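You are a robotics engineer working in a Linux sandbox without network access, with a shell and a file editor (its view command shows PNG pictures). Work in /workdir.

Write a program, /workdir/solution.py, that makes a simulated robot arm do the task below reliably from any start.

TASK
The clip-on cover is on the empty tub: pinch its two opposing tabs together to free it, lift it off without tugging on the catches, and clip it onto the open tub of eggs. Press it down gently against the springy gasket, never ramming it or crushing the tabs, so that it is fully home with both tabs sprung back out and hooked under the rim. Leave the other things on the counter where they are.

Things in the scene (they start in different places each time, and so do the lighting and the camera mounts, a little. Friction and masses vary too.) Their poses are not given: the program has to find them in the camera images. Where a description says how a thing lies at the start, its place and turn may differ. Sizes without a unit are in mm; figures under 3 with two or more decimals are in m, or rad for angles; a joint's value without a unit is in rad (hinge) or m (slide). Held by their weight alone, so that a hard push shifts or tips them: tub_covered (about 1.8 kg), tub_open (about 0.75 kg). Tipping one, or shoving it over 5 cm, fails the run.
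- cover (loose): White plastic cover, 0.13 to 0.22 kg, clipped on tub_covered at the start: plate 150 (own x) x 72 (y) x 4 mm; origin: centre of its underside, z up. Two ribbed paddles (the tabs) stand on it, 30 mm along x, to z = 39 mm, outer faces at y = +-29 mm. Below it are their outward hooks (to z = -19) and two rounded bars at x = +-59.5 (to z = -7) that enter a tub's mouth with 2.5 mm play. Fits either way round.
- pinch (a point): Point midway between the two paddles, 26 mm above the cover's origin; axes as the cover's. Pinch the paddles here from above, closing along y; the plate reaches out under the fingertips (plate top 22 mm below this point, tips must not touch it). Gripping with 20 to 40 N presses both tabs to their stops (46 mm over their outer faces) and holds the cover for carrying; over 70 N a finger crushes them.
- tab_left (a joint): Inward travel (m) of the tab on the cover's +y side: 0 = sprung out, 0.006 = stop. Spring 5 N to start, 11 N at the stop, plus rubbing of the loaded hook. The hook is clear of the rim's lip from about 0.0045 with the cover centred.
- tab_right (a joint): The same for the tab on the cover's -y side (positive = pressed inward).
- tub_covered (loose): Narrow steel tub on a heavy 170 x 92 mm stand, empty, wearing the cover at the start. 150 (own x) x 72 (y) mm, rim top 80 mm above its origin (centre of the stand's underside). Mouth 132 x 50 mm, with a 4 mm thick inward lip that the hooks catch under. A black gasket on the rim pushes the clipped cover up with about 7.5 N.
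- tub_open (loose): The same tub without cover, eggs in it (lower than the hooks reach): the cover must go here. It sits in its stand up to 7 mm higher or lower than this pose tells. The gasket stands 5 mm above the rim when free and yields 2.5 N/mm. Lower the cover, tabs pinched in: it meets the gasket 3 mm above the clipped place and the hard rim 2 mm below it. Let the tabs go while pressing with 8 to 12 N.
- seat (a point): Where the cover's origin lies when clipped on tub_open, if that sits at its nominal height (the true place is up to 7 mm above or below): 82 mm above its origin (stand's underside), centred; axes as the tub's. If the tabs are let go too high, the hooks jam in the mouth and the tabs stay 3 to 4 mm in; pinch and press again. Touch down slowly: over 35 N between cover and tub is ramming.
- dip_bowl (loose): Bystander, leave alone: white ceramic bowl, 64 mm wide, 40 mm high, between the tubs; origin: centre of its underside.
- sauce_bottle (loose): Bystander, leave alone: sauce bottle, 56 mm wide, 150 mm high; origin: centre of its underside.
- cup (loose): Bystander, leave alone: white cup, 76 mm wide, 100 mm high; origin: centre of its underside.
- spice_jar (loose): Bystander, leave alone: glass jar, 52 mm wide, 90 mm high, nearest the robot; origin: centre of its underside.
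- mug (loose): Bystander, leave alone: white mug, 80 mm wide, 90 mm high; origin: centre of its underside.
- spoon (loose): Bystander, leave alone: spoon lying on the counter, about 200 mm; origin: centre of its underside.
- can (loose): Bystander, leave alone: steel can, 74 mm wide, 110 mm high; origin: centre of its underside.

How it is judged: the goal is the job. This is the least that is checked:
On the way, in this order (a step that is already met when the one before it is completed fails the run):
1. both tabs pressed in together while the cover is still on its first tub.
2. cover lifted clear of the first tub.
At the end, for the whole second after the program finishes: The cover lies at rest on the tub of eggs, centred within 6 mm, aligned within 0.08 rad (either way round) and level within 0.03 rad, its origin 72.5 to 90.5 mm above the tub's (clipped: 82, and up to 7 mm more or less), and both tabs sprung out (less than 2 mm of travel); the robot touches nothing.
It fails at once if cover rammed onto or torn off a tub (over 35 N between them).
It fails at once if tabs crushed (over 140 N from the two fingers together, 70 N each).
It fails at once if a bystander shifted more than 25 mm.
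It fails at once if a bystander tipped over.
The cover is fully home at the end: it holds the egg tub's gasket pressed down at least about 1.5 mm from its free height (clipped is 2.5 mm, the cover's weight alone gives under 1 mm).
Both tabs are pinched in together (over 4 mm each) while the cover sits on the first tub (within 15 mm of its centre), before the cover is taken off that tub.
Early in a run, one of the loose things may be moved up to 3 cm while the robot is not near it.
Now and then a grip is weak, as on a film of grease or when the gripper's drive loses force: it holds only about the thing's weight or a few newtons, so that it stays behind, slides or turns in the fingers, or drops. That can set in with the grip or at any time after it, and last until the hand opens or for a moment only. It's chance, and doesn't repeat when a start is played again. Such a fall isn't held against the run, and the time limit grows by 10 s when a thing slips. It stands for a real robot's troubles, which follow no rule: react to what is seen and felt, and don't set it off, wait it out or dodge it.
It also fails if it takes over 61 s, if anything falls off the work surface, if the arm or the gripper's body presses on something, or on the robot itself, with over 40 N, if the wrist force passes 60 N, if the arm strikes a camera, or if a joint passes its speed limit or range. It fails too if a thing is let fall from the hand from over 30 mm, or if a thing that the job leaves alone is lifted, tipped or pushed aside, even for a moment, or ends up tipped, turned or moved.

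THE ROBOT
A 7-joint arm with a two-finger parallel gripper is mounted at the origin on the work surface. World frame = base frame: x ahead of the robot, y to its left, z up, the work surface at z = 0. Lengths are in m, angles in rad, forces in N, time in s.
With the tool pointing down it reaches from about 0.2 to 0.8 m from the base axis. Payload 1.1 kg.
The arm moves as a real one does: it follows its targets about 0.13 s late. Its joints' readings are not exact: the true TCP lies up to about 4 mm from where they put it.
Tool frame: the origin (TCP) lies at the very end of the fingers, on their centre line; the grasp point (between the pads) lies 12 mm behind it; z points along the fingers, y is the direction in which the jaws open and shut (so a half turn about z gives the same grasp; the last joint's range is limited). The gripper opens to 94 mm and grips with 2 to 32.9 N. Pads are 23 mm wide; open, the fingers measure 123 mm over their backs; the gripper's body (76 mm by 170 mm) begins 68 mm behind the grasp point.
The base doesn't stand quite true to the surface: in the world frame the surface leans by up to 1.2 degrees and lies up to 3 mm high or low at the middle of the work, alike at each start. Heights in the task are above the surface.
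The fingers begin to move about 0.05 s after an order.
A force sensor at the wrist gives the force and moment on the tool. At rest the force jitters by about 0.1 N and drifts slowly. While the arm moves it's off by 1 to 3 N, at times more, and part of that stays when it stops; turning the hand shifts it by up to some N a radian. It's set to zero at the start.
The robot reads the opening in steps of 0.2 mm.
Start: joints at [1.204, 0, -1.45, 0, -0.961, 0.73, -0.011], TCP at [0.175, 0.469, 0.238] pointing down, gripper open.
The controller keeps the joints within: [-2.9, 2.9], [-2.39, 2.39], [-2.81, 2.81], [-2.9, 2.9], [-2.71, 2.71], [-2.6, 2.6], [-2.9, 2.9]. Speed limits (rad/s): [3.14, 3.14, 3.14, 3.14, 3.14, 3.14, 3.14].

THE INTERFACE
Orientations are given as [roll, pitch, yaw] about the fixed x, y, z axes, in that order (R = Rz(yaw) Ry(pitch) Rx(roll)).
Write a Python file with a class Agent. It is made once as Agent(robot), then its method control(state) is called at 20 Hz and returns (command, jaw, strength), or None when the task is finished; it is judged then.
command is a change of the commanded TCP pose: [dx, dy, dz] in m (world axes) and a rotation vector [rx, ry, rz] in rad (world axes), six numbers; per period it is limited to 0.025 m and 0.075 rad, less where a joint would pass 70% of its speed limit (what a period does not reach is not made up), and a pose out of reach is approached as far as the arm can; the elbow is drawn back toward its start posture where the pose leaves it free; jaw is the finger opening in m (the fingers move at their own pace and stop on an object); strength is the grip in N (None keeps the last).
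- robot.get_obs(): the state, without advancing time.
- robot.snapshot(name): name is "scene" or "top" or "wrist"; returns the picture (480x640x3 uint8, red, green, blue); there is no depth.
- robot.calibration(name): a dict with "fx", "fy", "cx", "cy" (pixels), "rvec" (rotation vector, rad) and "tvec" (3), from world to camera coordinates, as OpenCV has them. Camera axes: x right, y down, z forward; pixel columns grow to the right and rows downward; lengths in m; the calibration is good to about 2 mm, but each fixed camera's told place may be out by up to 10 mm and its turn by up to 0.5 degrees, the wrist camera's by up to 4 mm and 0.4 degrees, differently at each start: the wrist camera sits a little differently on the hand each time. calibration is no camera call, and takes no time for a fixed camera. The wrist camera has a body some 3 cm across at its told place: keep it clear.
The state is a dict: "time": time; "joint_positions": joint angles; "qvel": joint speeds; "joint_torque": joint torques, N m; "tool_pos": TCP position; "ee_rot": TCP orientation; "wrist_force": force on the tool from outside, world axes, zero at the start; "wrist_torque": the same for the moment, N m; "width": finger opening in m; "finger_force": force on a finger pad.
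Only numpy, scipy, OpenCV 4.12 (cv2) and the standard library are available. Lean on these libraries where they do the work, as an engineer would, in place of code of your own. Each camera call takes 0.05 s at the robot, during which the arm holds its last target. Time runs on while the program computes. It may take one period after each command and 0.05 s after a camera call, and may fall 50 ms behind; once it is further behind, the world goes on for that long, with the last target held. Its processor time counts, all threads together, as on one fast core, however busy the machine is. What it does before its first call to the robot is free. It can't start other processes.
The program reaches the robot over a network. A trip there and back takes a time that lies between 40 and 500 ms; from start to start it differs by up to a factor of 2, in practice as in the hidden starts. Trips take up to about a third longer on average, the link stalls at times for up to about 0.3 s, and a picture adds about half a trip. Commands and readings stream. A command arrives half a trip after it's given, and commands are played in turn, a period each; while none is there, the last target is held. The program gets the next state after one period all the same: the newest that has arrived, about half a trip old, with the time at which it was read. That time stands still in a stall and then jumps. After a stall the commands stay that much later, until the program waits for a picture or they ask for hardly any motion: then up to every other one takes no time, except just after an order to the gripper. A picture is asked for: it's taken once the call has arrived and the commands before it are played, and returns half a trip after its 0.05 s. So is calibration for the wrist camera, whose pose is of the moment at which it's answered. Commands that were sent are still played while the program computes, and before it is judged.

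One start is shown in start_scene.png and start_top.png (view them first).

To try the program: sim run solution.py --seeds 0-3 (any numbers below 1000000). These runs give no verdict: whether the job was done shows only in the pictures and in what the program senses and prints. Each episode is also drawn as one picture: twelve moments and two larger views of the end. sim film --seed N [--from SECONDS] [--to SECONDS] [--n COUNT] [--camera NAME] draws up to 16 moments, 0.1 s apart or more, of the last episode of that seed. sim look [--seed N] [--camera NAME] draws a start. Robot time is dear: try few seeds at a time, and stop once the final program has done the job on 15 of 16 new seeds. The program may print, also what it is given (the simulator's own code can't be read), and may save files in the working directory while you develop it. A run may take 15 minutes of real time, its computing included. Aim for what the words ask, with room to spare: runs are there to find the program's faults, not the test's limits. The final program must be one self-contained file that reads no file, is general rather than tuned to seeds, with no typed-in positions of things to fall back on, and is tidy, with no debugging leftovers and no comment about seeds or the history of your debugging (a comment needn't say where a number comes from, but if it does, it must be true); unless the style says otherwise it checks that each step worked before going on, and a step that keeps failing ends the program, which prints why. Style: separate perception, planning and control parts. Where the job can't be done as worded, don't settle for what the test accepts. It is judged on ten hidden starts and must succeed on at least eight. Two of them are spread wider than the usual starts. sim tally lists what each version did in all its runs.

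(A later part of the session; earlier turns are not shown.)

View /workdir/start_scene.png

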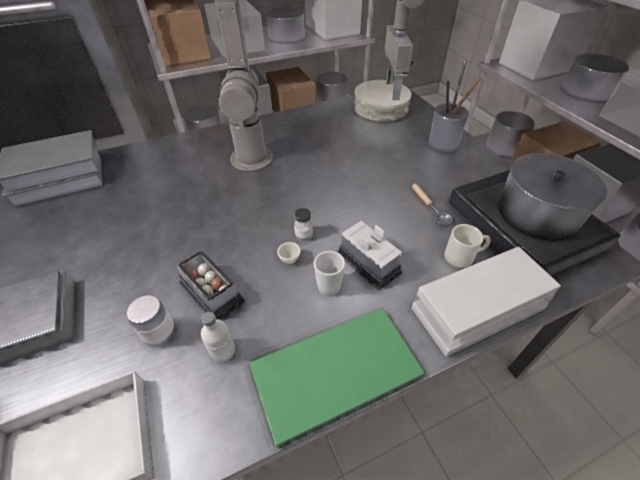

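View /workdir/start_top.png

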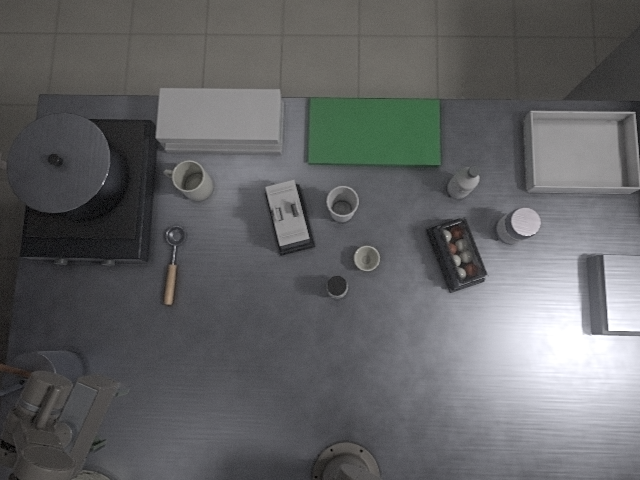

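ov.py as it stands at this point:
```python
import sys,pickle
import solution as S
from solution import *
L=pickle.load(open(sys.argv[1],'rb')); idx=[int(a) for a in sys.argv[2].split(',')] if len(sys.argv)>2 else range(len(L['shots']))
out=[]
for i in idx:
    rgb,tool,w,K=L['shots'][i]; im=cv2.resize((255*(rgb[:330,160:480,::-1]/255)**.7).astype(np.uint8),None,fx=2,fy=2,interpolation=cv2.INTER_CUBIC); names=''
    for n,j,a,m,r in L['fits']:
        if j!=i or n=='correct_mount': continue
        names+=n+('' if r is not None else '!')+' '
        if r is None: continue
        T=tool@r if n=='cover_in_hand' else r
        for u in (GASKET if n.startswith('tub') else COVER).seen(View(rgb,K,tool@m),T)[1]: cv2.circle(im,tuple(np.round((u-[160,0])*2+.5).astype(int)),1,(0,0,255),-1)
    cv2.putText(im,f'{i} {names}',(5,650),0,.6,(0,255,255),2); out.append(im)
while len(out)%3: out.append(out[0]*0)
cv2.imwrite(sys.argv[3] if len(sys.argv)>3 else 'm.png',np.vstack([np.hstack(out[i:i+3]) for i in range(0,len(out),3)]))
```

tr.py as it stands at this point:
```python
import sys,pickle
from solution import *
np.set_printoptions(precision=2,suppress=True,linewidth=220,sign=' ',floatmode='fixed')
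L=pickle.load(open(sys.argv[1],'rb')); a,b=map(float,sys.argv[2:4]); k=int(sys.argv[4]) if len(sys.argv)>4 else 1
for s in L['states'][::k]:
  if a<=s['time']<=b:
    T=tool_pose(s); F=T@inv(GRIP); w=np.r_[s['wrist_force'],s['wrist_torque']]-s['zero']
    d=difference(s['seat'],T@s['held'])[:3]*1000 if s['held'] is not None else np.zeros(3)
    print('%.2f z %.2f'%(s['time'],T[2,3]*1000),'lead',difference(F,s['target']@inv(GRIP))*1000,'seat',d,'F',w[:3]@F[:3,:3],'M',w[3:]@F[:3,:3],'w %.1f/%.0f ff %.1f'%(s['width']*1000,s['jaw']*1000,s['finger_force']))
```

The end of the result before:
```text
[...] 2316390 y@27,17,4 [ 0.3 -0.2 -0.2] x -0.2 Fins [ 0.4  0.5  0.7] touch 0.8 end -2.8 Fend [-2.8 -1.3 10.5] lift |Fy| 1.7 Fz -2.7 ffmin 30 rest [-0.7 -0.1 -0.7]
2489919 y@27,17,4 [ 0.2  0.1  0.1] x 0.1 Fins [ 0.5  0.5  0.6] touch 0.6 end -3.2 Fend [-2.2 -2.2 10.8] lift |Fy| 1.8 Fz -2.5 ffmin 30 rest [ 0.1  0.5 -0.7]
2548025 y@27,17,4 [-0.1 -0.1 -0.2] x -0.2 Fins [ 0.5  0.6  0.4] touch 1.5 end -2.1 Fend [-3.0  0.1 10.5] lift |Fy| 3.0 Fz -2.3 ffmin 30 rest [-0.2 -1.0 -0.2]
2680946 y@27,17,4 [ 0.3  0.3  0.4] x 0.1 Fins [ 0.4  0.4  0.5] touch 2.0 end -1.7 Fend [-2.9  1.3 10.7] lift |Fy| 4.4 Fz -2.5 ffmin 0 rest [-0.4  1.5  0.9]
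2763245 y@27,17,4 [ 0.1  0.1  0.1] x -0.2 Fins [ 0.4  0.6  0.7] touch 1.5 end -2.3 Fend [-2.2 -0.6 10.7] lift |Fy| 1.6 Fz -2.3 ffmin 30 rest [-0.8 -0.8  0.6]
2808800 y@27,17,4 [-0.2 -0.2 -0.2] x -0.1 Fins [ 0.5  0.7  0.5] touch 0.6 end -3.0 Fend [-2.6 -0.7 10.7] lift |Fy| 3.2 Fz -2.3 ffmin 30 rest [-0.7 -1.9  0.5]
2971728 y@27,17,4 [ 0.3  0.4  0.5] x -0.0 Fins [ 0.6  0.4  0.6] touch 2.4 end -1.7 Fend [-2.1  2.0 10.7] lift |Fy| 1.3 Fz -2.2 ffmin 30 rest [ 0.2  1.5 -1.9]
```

```bash
cd /workdir; python3 ov.py d/r_2680946.pkl 2,3,6,9,10,12 m.png; python3 ov.py d/r_2227042.pkl 3,4 m2.png;python3 ov.py d/r_2971728.pkl 3,4 m3.png; python3 -c "
import cv2,numpy as np
cv2.imwrite('m2.png',np.hstack([cv2.imread('m2.png')[:,:1280],cv2.imread('m3.png')[:,:640]]))"; python3 tr.py d/r_2680946.pkl 9.6 13.6 3
```

View /workdir/m.png

View /workdir/m2.png

```text
9.74 z 97.57 lead [-0.13 -0.07 -0.79  0.32  2.03 -0.31] seat [ 11.99 278.24  -8.57] F [-1.78  1.52  5.10] M [ 0.32  0.33  0.03] w 45.3/36 ff 30.0
9.88 z 97.59 lead [-0.13 -0.10  1.68  0.31  2.09 -0.38] seat [ 12.00 278.26  -8.54] F [-1.88  1.48  4.82] M [ 0.30  0.34  0.03] w 45.3/36 ff 30.0
10.03 z 97.57 lead [-0.12 -0.10  5.45  0.27  2.06 -0.34] seat [ 12.00 278.26  -8.56] F [-2.03  1.47  4.95] M [ 0.31  0.33  0.03] w 45.3/36 ff 30.0
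10.19 z 97.64 lead [-0.05 -0.07  9.13  0.42  1.71 -0.34] seat [ 11.92 278.24  -8.50] F [ 0.66  2.60  4.81] M [ 0.54 -0.18  0.03] w 45.3/36 ff 30.0
10.34 z 99.80 lead [ 0.44  0.23  9.37  1.69 -1.30 -0.25] seat [ 11.36 278.05  -6.32] F [ 0.99  0.45 -0.12] M [ 0.09 -0.29  0.01] w 45.3/36 ff 29.9
10.48 z 103.20 lead [ 2.74  1.10  9.35  3.71 -6.79 -0.18] seat [  8.86 277.69  -2.89] F [-0.32 -0.46 -2.46] M [ 0.00  0.02  0.00] w 45.3/36 ff 29.9
10.64 z 109.59 lead [ 0.88  0.49  6.71  1.69 -1.21 -0.03] seat [  10.87  277.89    3.47] F [-0.38 -0.30 -1.94] M [ 0.00 -0.02  0.01] w 45.3/36 ff 29.9
10.79 z 114.60 lead [ 0.18  0.27  5.46  0.88  1.02  0.02] seat [  11.62  277.97    8.47] F [-0.25  0.12 -2.07] M [-0.01  0.01  0.00] w 45.3/36 ff 29.9
10.94 z 118.82 lead [-0.05  0.25  3.95  0.67  1.68  0.13] seat [  11.85  277.93   12.69] F [-0.27 -0.27 -1.85] M [ 0.00  0.00  0.00] w 45.3/36 ff 29.9
11.15 z 123.43 lead [-0.40  0.16 -0.66  0.32  2.69  0.20] seat [  12.21  277.96   17.30] F [ 0.02  0.07 -1.91] M [-0.01  0.01 -0.00] w 45.3/36 ff 29.9
11.66 z 123.67 lead [-0.22  0.22 -0.90  0.50  2.15  0.18] seat [  12.01  277.93   17.54] F [-0.16 -0.19 -1.89] M [-0.00  0.01  0.00] w 45.3/36 ff 29.9
11.81 z 123.65 lead [-0.21  0.23 -0.88  0.52  2.13  0.20] seat [  12.00  277.93   17.52] F [-0.02 -0.06 -1.96] M [-0.01  0.01  0.00] w 45.3/36 ff 29.9
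11.95 z 123.66 lead [-0.22  0.22 -3.89  0.50  2.15  0.18] seat [  12.01  277.94   17.53] F [-0.07 -0.07 -0.10] M [-0.00 -0.00  0.00] w 45.3/36 ff 29.9
12.10 z 123.66 lead [-0.22  0.22 -6.89  0.50  2.13  0.20] seat [  12.00  277.94   17.53] F [-0.00 -0.04 -0.05] M [-0.00 -0.01 -0.00] w 45.3/36 ff 29.9
12.25 z 123.69 lead [-1.41 -0.22 -8.01 -0.86  5.87  0.15] seat [  13.23  278.11   17.54] F [ 0.04 -0.13  0.10] M [ 0.02 -0.00 -0.00] w 45.3/36 ff 29.9
12.40 z 122.09 lead [-2.05 -0.46 -7.98 -1.92  8.72  0.16] seat [  13.88  278.21   15.93] F [-0.20 -0.36 -0.18] M [ 0.01 -0.02  0.01] w 45.3/36 ff 29.9
12.56 z 118.32 lead [-1.01 -0.12 -7.24 -0.73  5.45  0.08] seat [  12.83  278.10   12.18] F [-0.45  0.21  0.26] M [-0.00 -0.00  0.01] w 45.3/36 ff 29.9
12.71 z 114.09 lead [-0.39  0.05 -6.02  0.14  3.04 -0.02] seat [  12.21  278.06    7.95] F [-0.00 -0.33  0.13] M [ 0.01 -0.01  0.00] w 45.3/36 ff 29.9
12.85 z 110.61 lead [-0.17  0.11 -5.55  0.46  2.12 -0.04] seat [  11.98  278.05    4.48] F [ 0.39 -0.04  0.11] M [ 0.01  0.00 -0.00] w 45.3/36 ff 29.9
13.01 z 107.22 lead [-0.13  0.10 -5.16  0.53  1.94 -0.09] seat [  11.95  278.07    1.09] F [ 0.07 -0.12  0.12] M [ 0.02  0.00 -0.00] w 45.3/36 ff 29.9
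13.16 z 104.19 lead [-0.15  0.07 -5.13  0.48  1.99 -0.13] seat [ 11.97 278.10  -1.94] F [ 0.05 -0.38  0.28] M [ 0.00 -0.01 -0.00] w 45.3/36 ff 29.9
13.31 z 101.15 lead [ 0.03 -0.35 -4.38 -0.53  1.58  0.04] seat [ 11.89 278.54  -4.98] F [-0.21 -0.27  0.27] M [ 0.02 -0.01  0.00] w 45.3/36 ff 29.9
13.46 z 98.79 lead [ 0.05 -0.38  0.55 -0.49  1.49 -0.03] seat [ 11.89 278.57  -7.34] F [-1.10 -0.57  4.22] M [-0.10  0.15  0.01] w 45.3/46 ff 30.0
```

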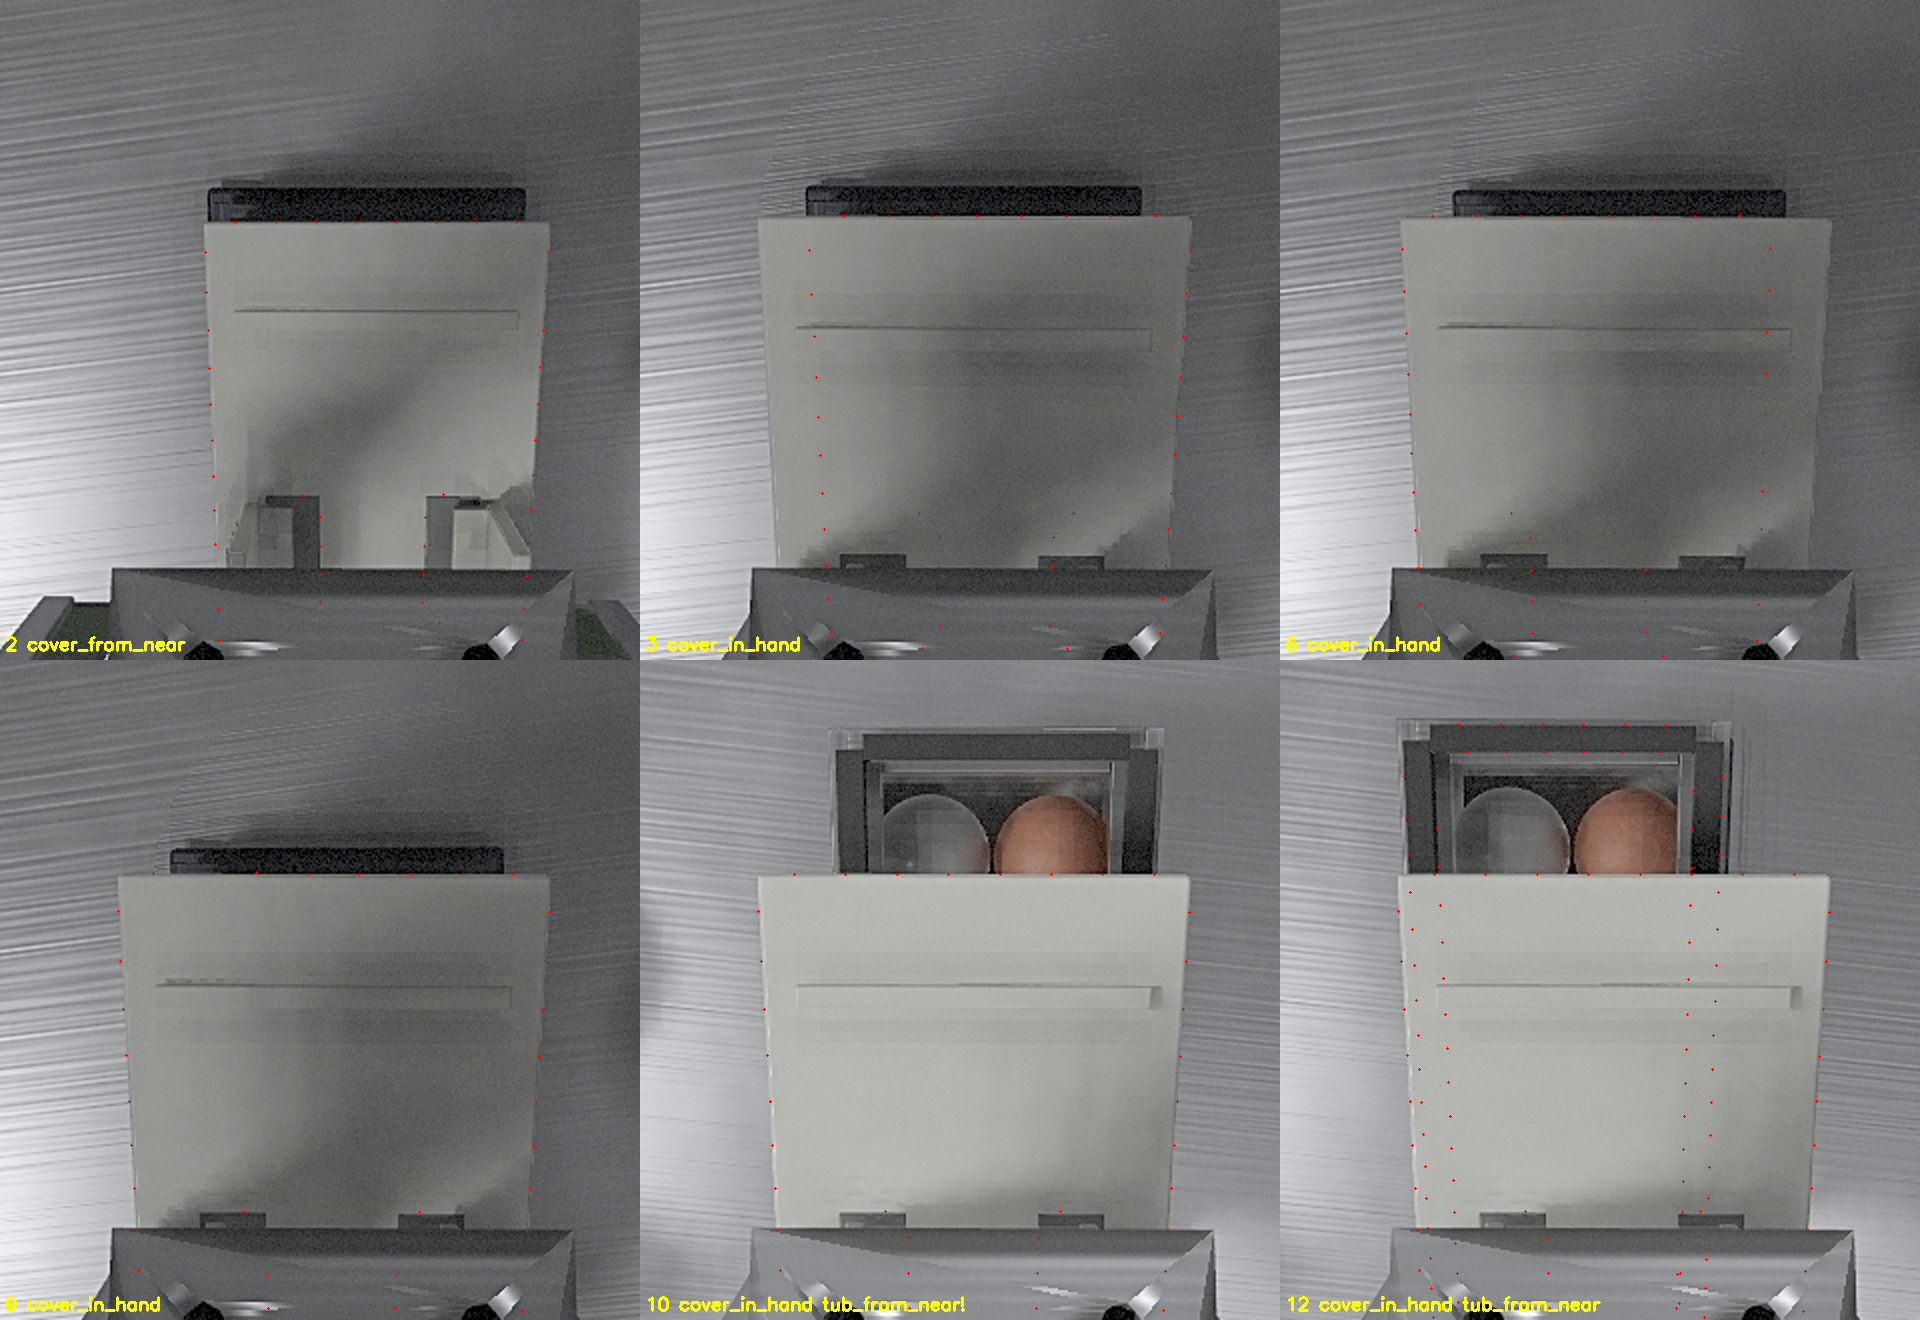

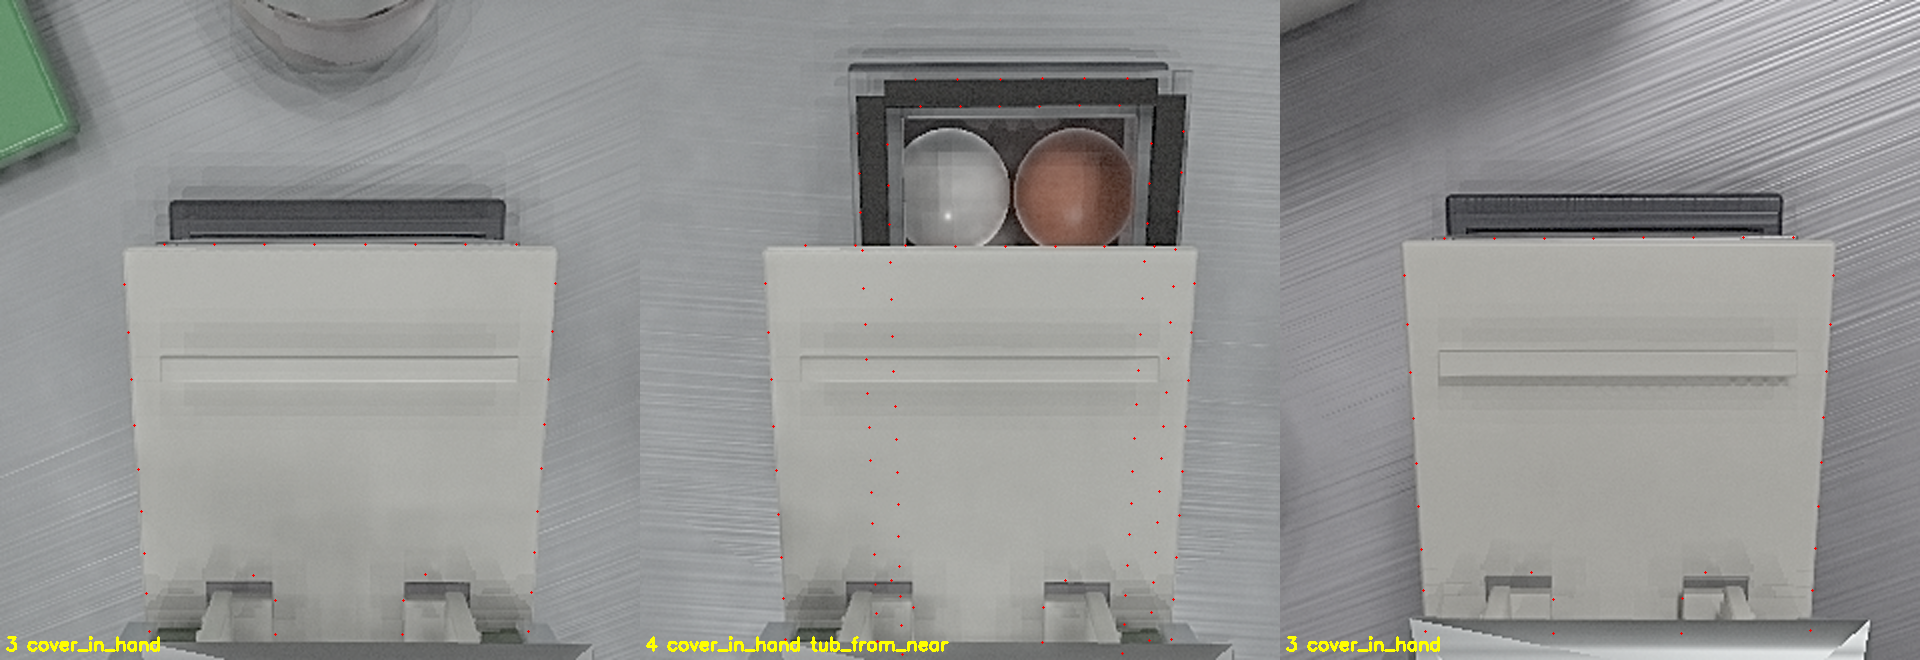

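```bash
cd /workdir; python3 -c "
import cv2,numpy as np,pickle
out=[]
for f,i in (('2680946',3),('2227042',3),('2104491',7)):
  L=pickle.load(open(f'd/r_{f}.pkl','rb')); im=L['shots'][i][0].astype(np.float32)
  y=(im[...,0]+im[...,1])/2-im[...,2]
  out.append(cv2.resize(np.clip(128+8*y,0,255).astype(np.uint8)[:330,160:480],None,fx=2,fy=2))
  np.set_printoptions(precision=0,suppress=True,linewidth=200)
  print(im[200:210,415:440].mean((0,2)));print(y[200:210,415:440].mean(0))
cv2.imwrite('m.png',np.hstack(out))"
```

View /workdir/m.png

```text
[65. 64. 66. 64. 65. 66. 65. 65. 66. 67. 67. 67. 66. 57. 63. 60. 62. 64. 61. 63. 62. 64. 64. 62. 63.]
[ 3.  3.  3.  3.  3.  3.  3.  3.  3.  3.  3.  3.  2.  2.  0. -0. -1. -2. -2. -2. -2. -2. -2. -2. -2.]
[140. 139. 139. 138. 139. 143. 142. 142. 142. 142. 143. 143. 143. 143. 144. 146. 147. 141. 124. 118. 119. 121. 120. 119. 118.]
[ 5.  5.  5.  5.  6.  5.  5.  5.  5.  5.  5.  5.  5.  5.  5.  5.  4.  2.  1. -1. -2. -3. -3. -3. -3.]
[120. 120. 122. 124. 124. 124. 124. 123. 124. 123. 124. 125. 125. 125. 123. 124. 125. 126. 128. 127. 128. 127. 126. 127. 128.]
[-3. -3. -3. -3. -3. -3. -3. -3. -3. -3. -3. -3. -3. -3. -3. -3. -3. -3. -3. -3. -3. -3. -3. -3. -3.]
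```

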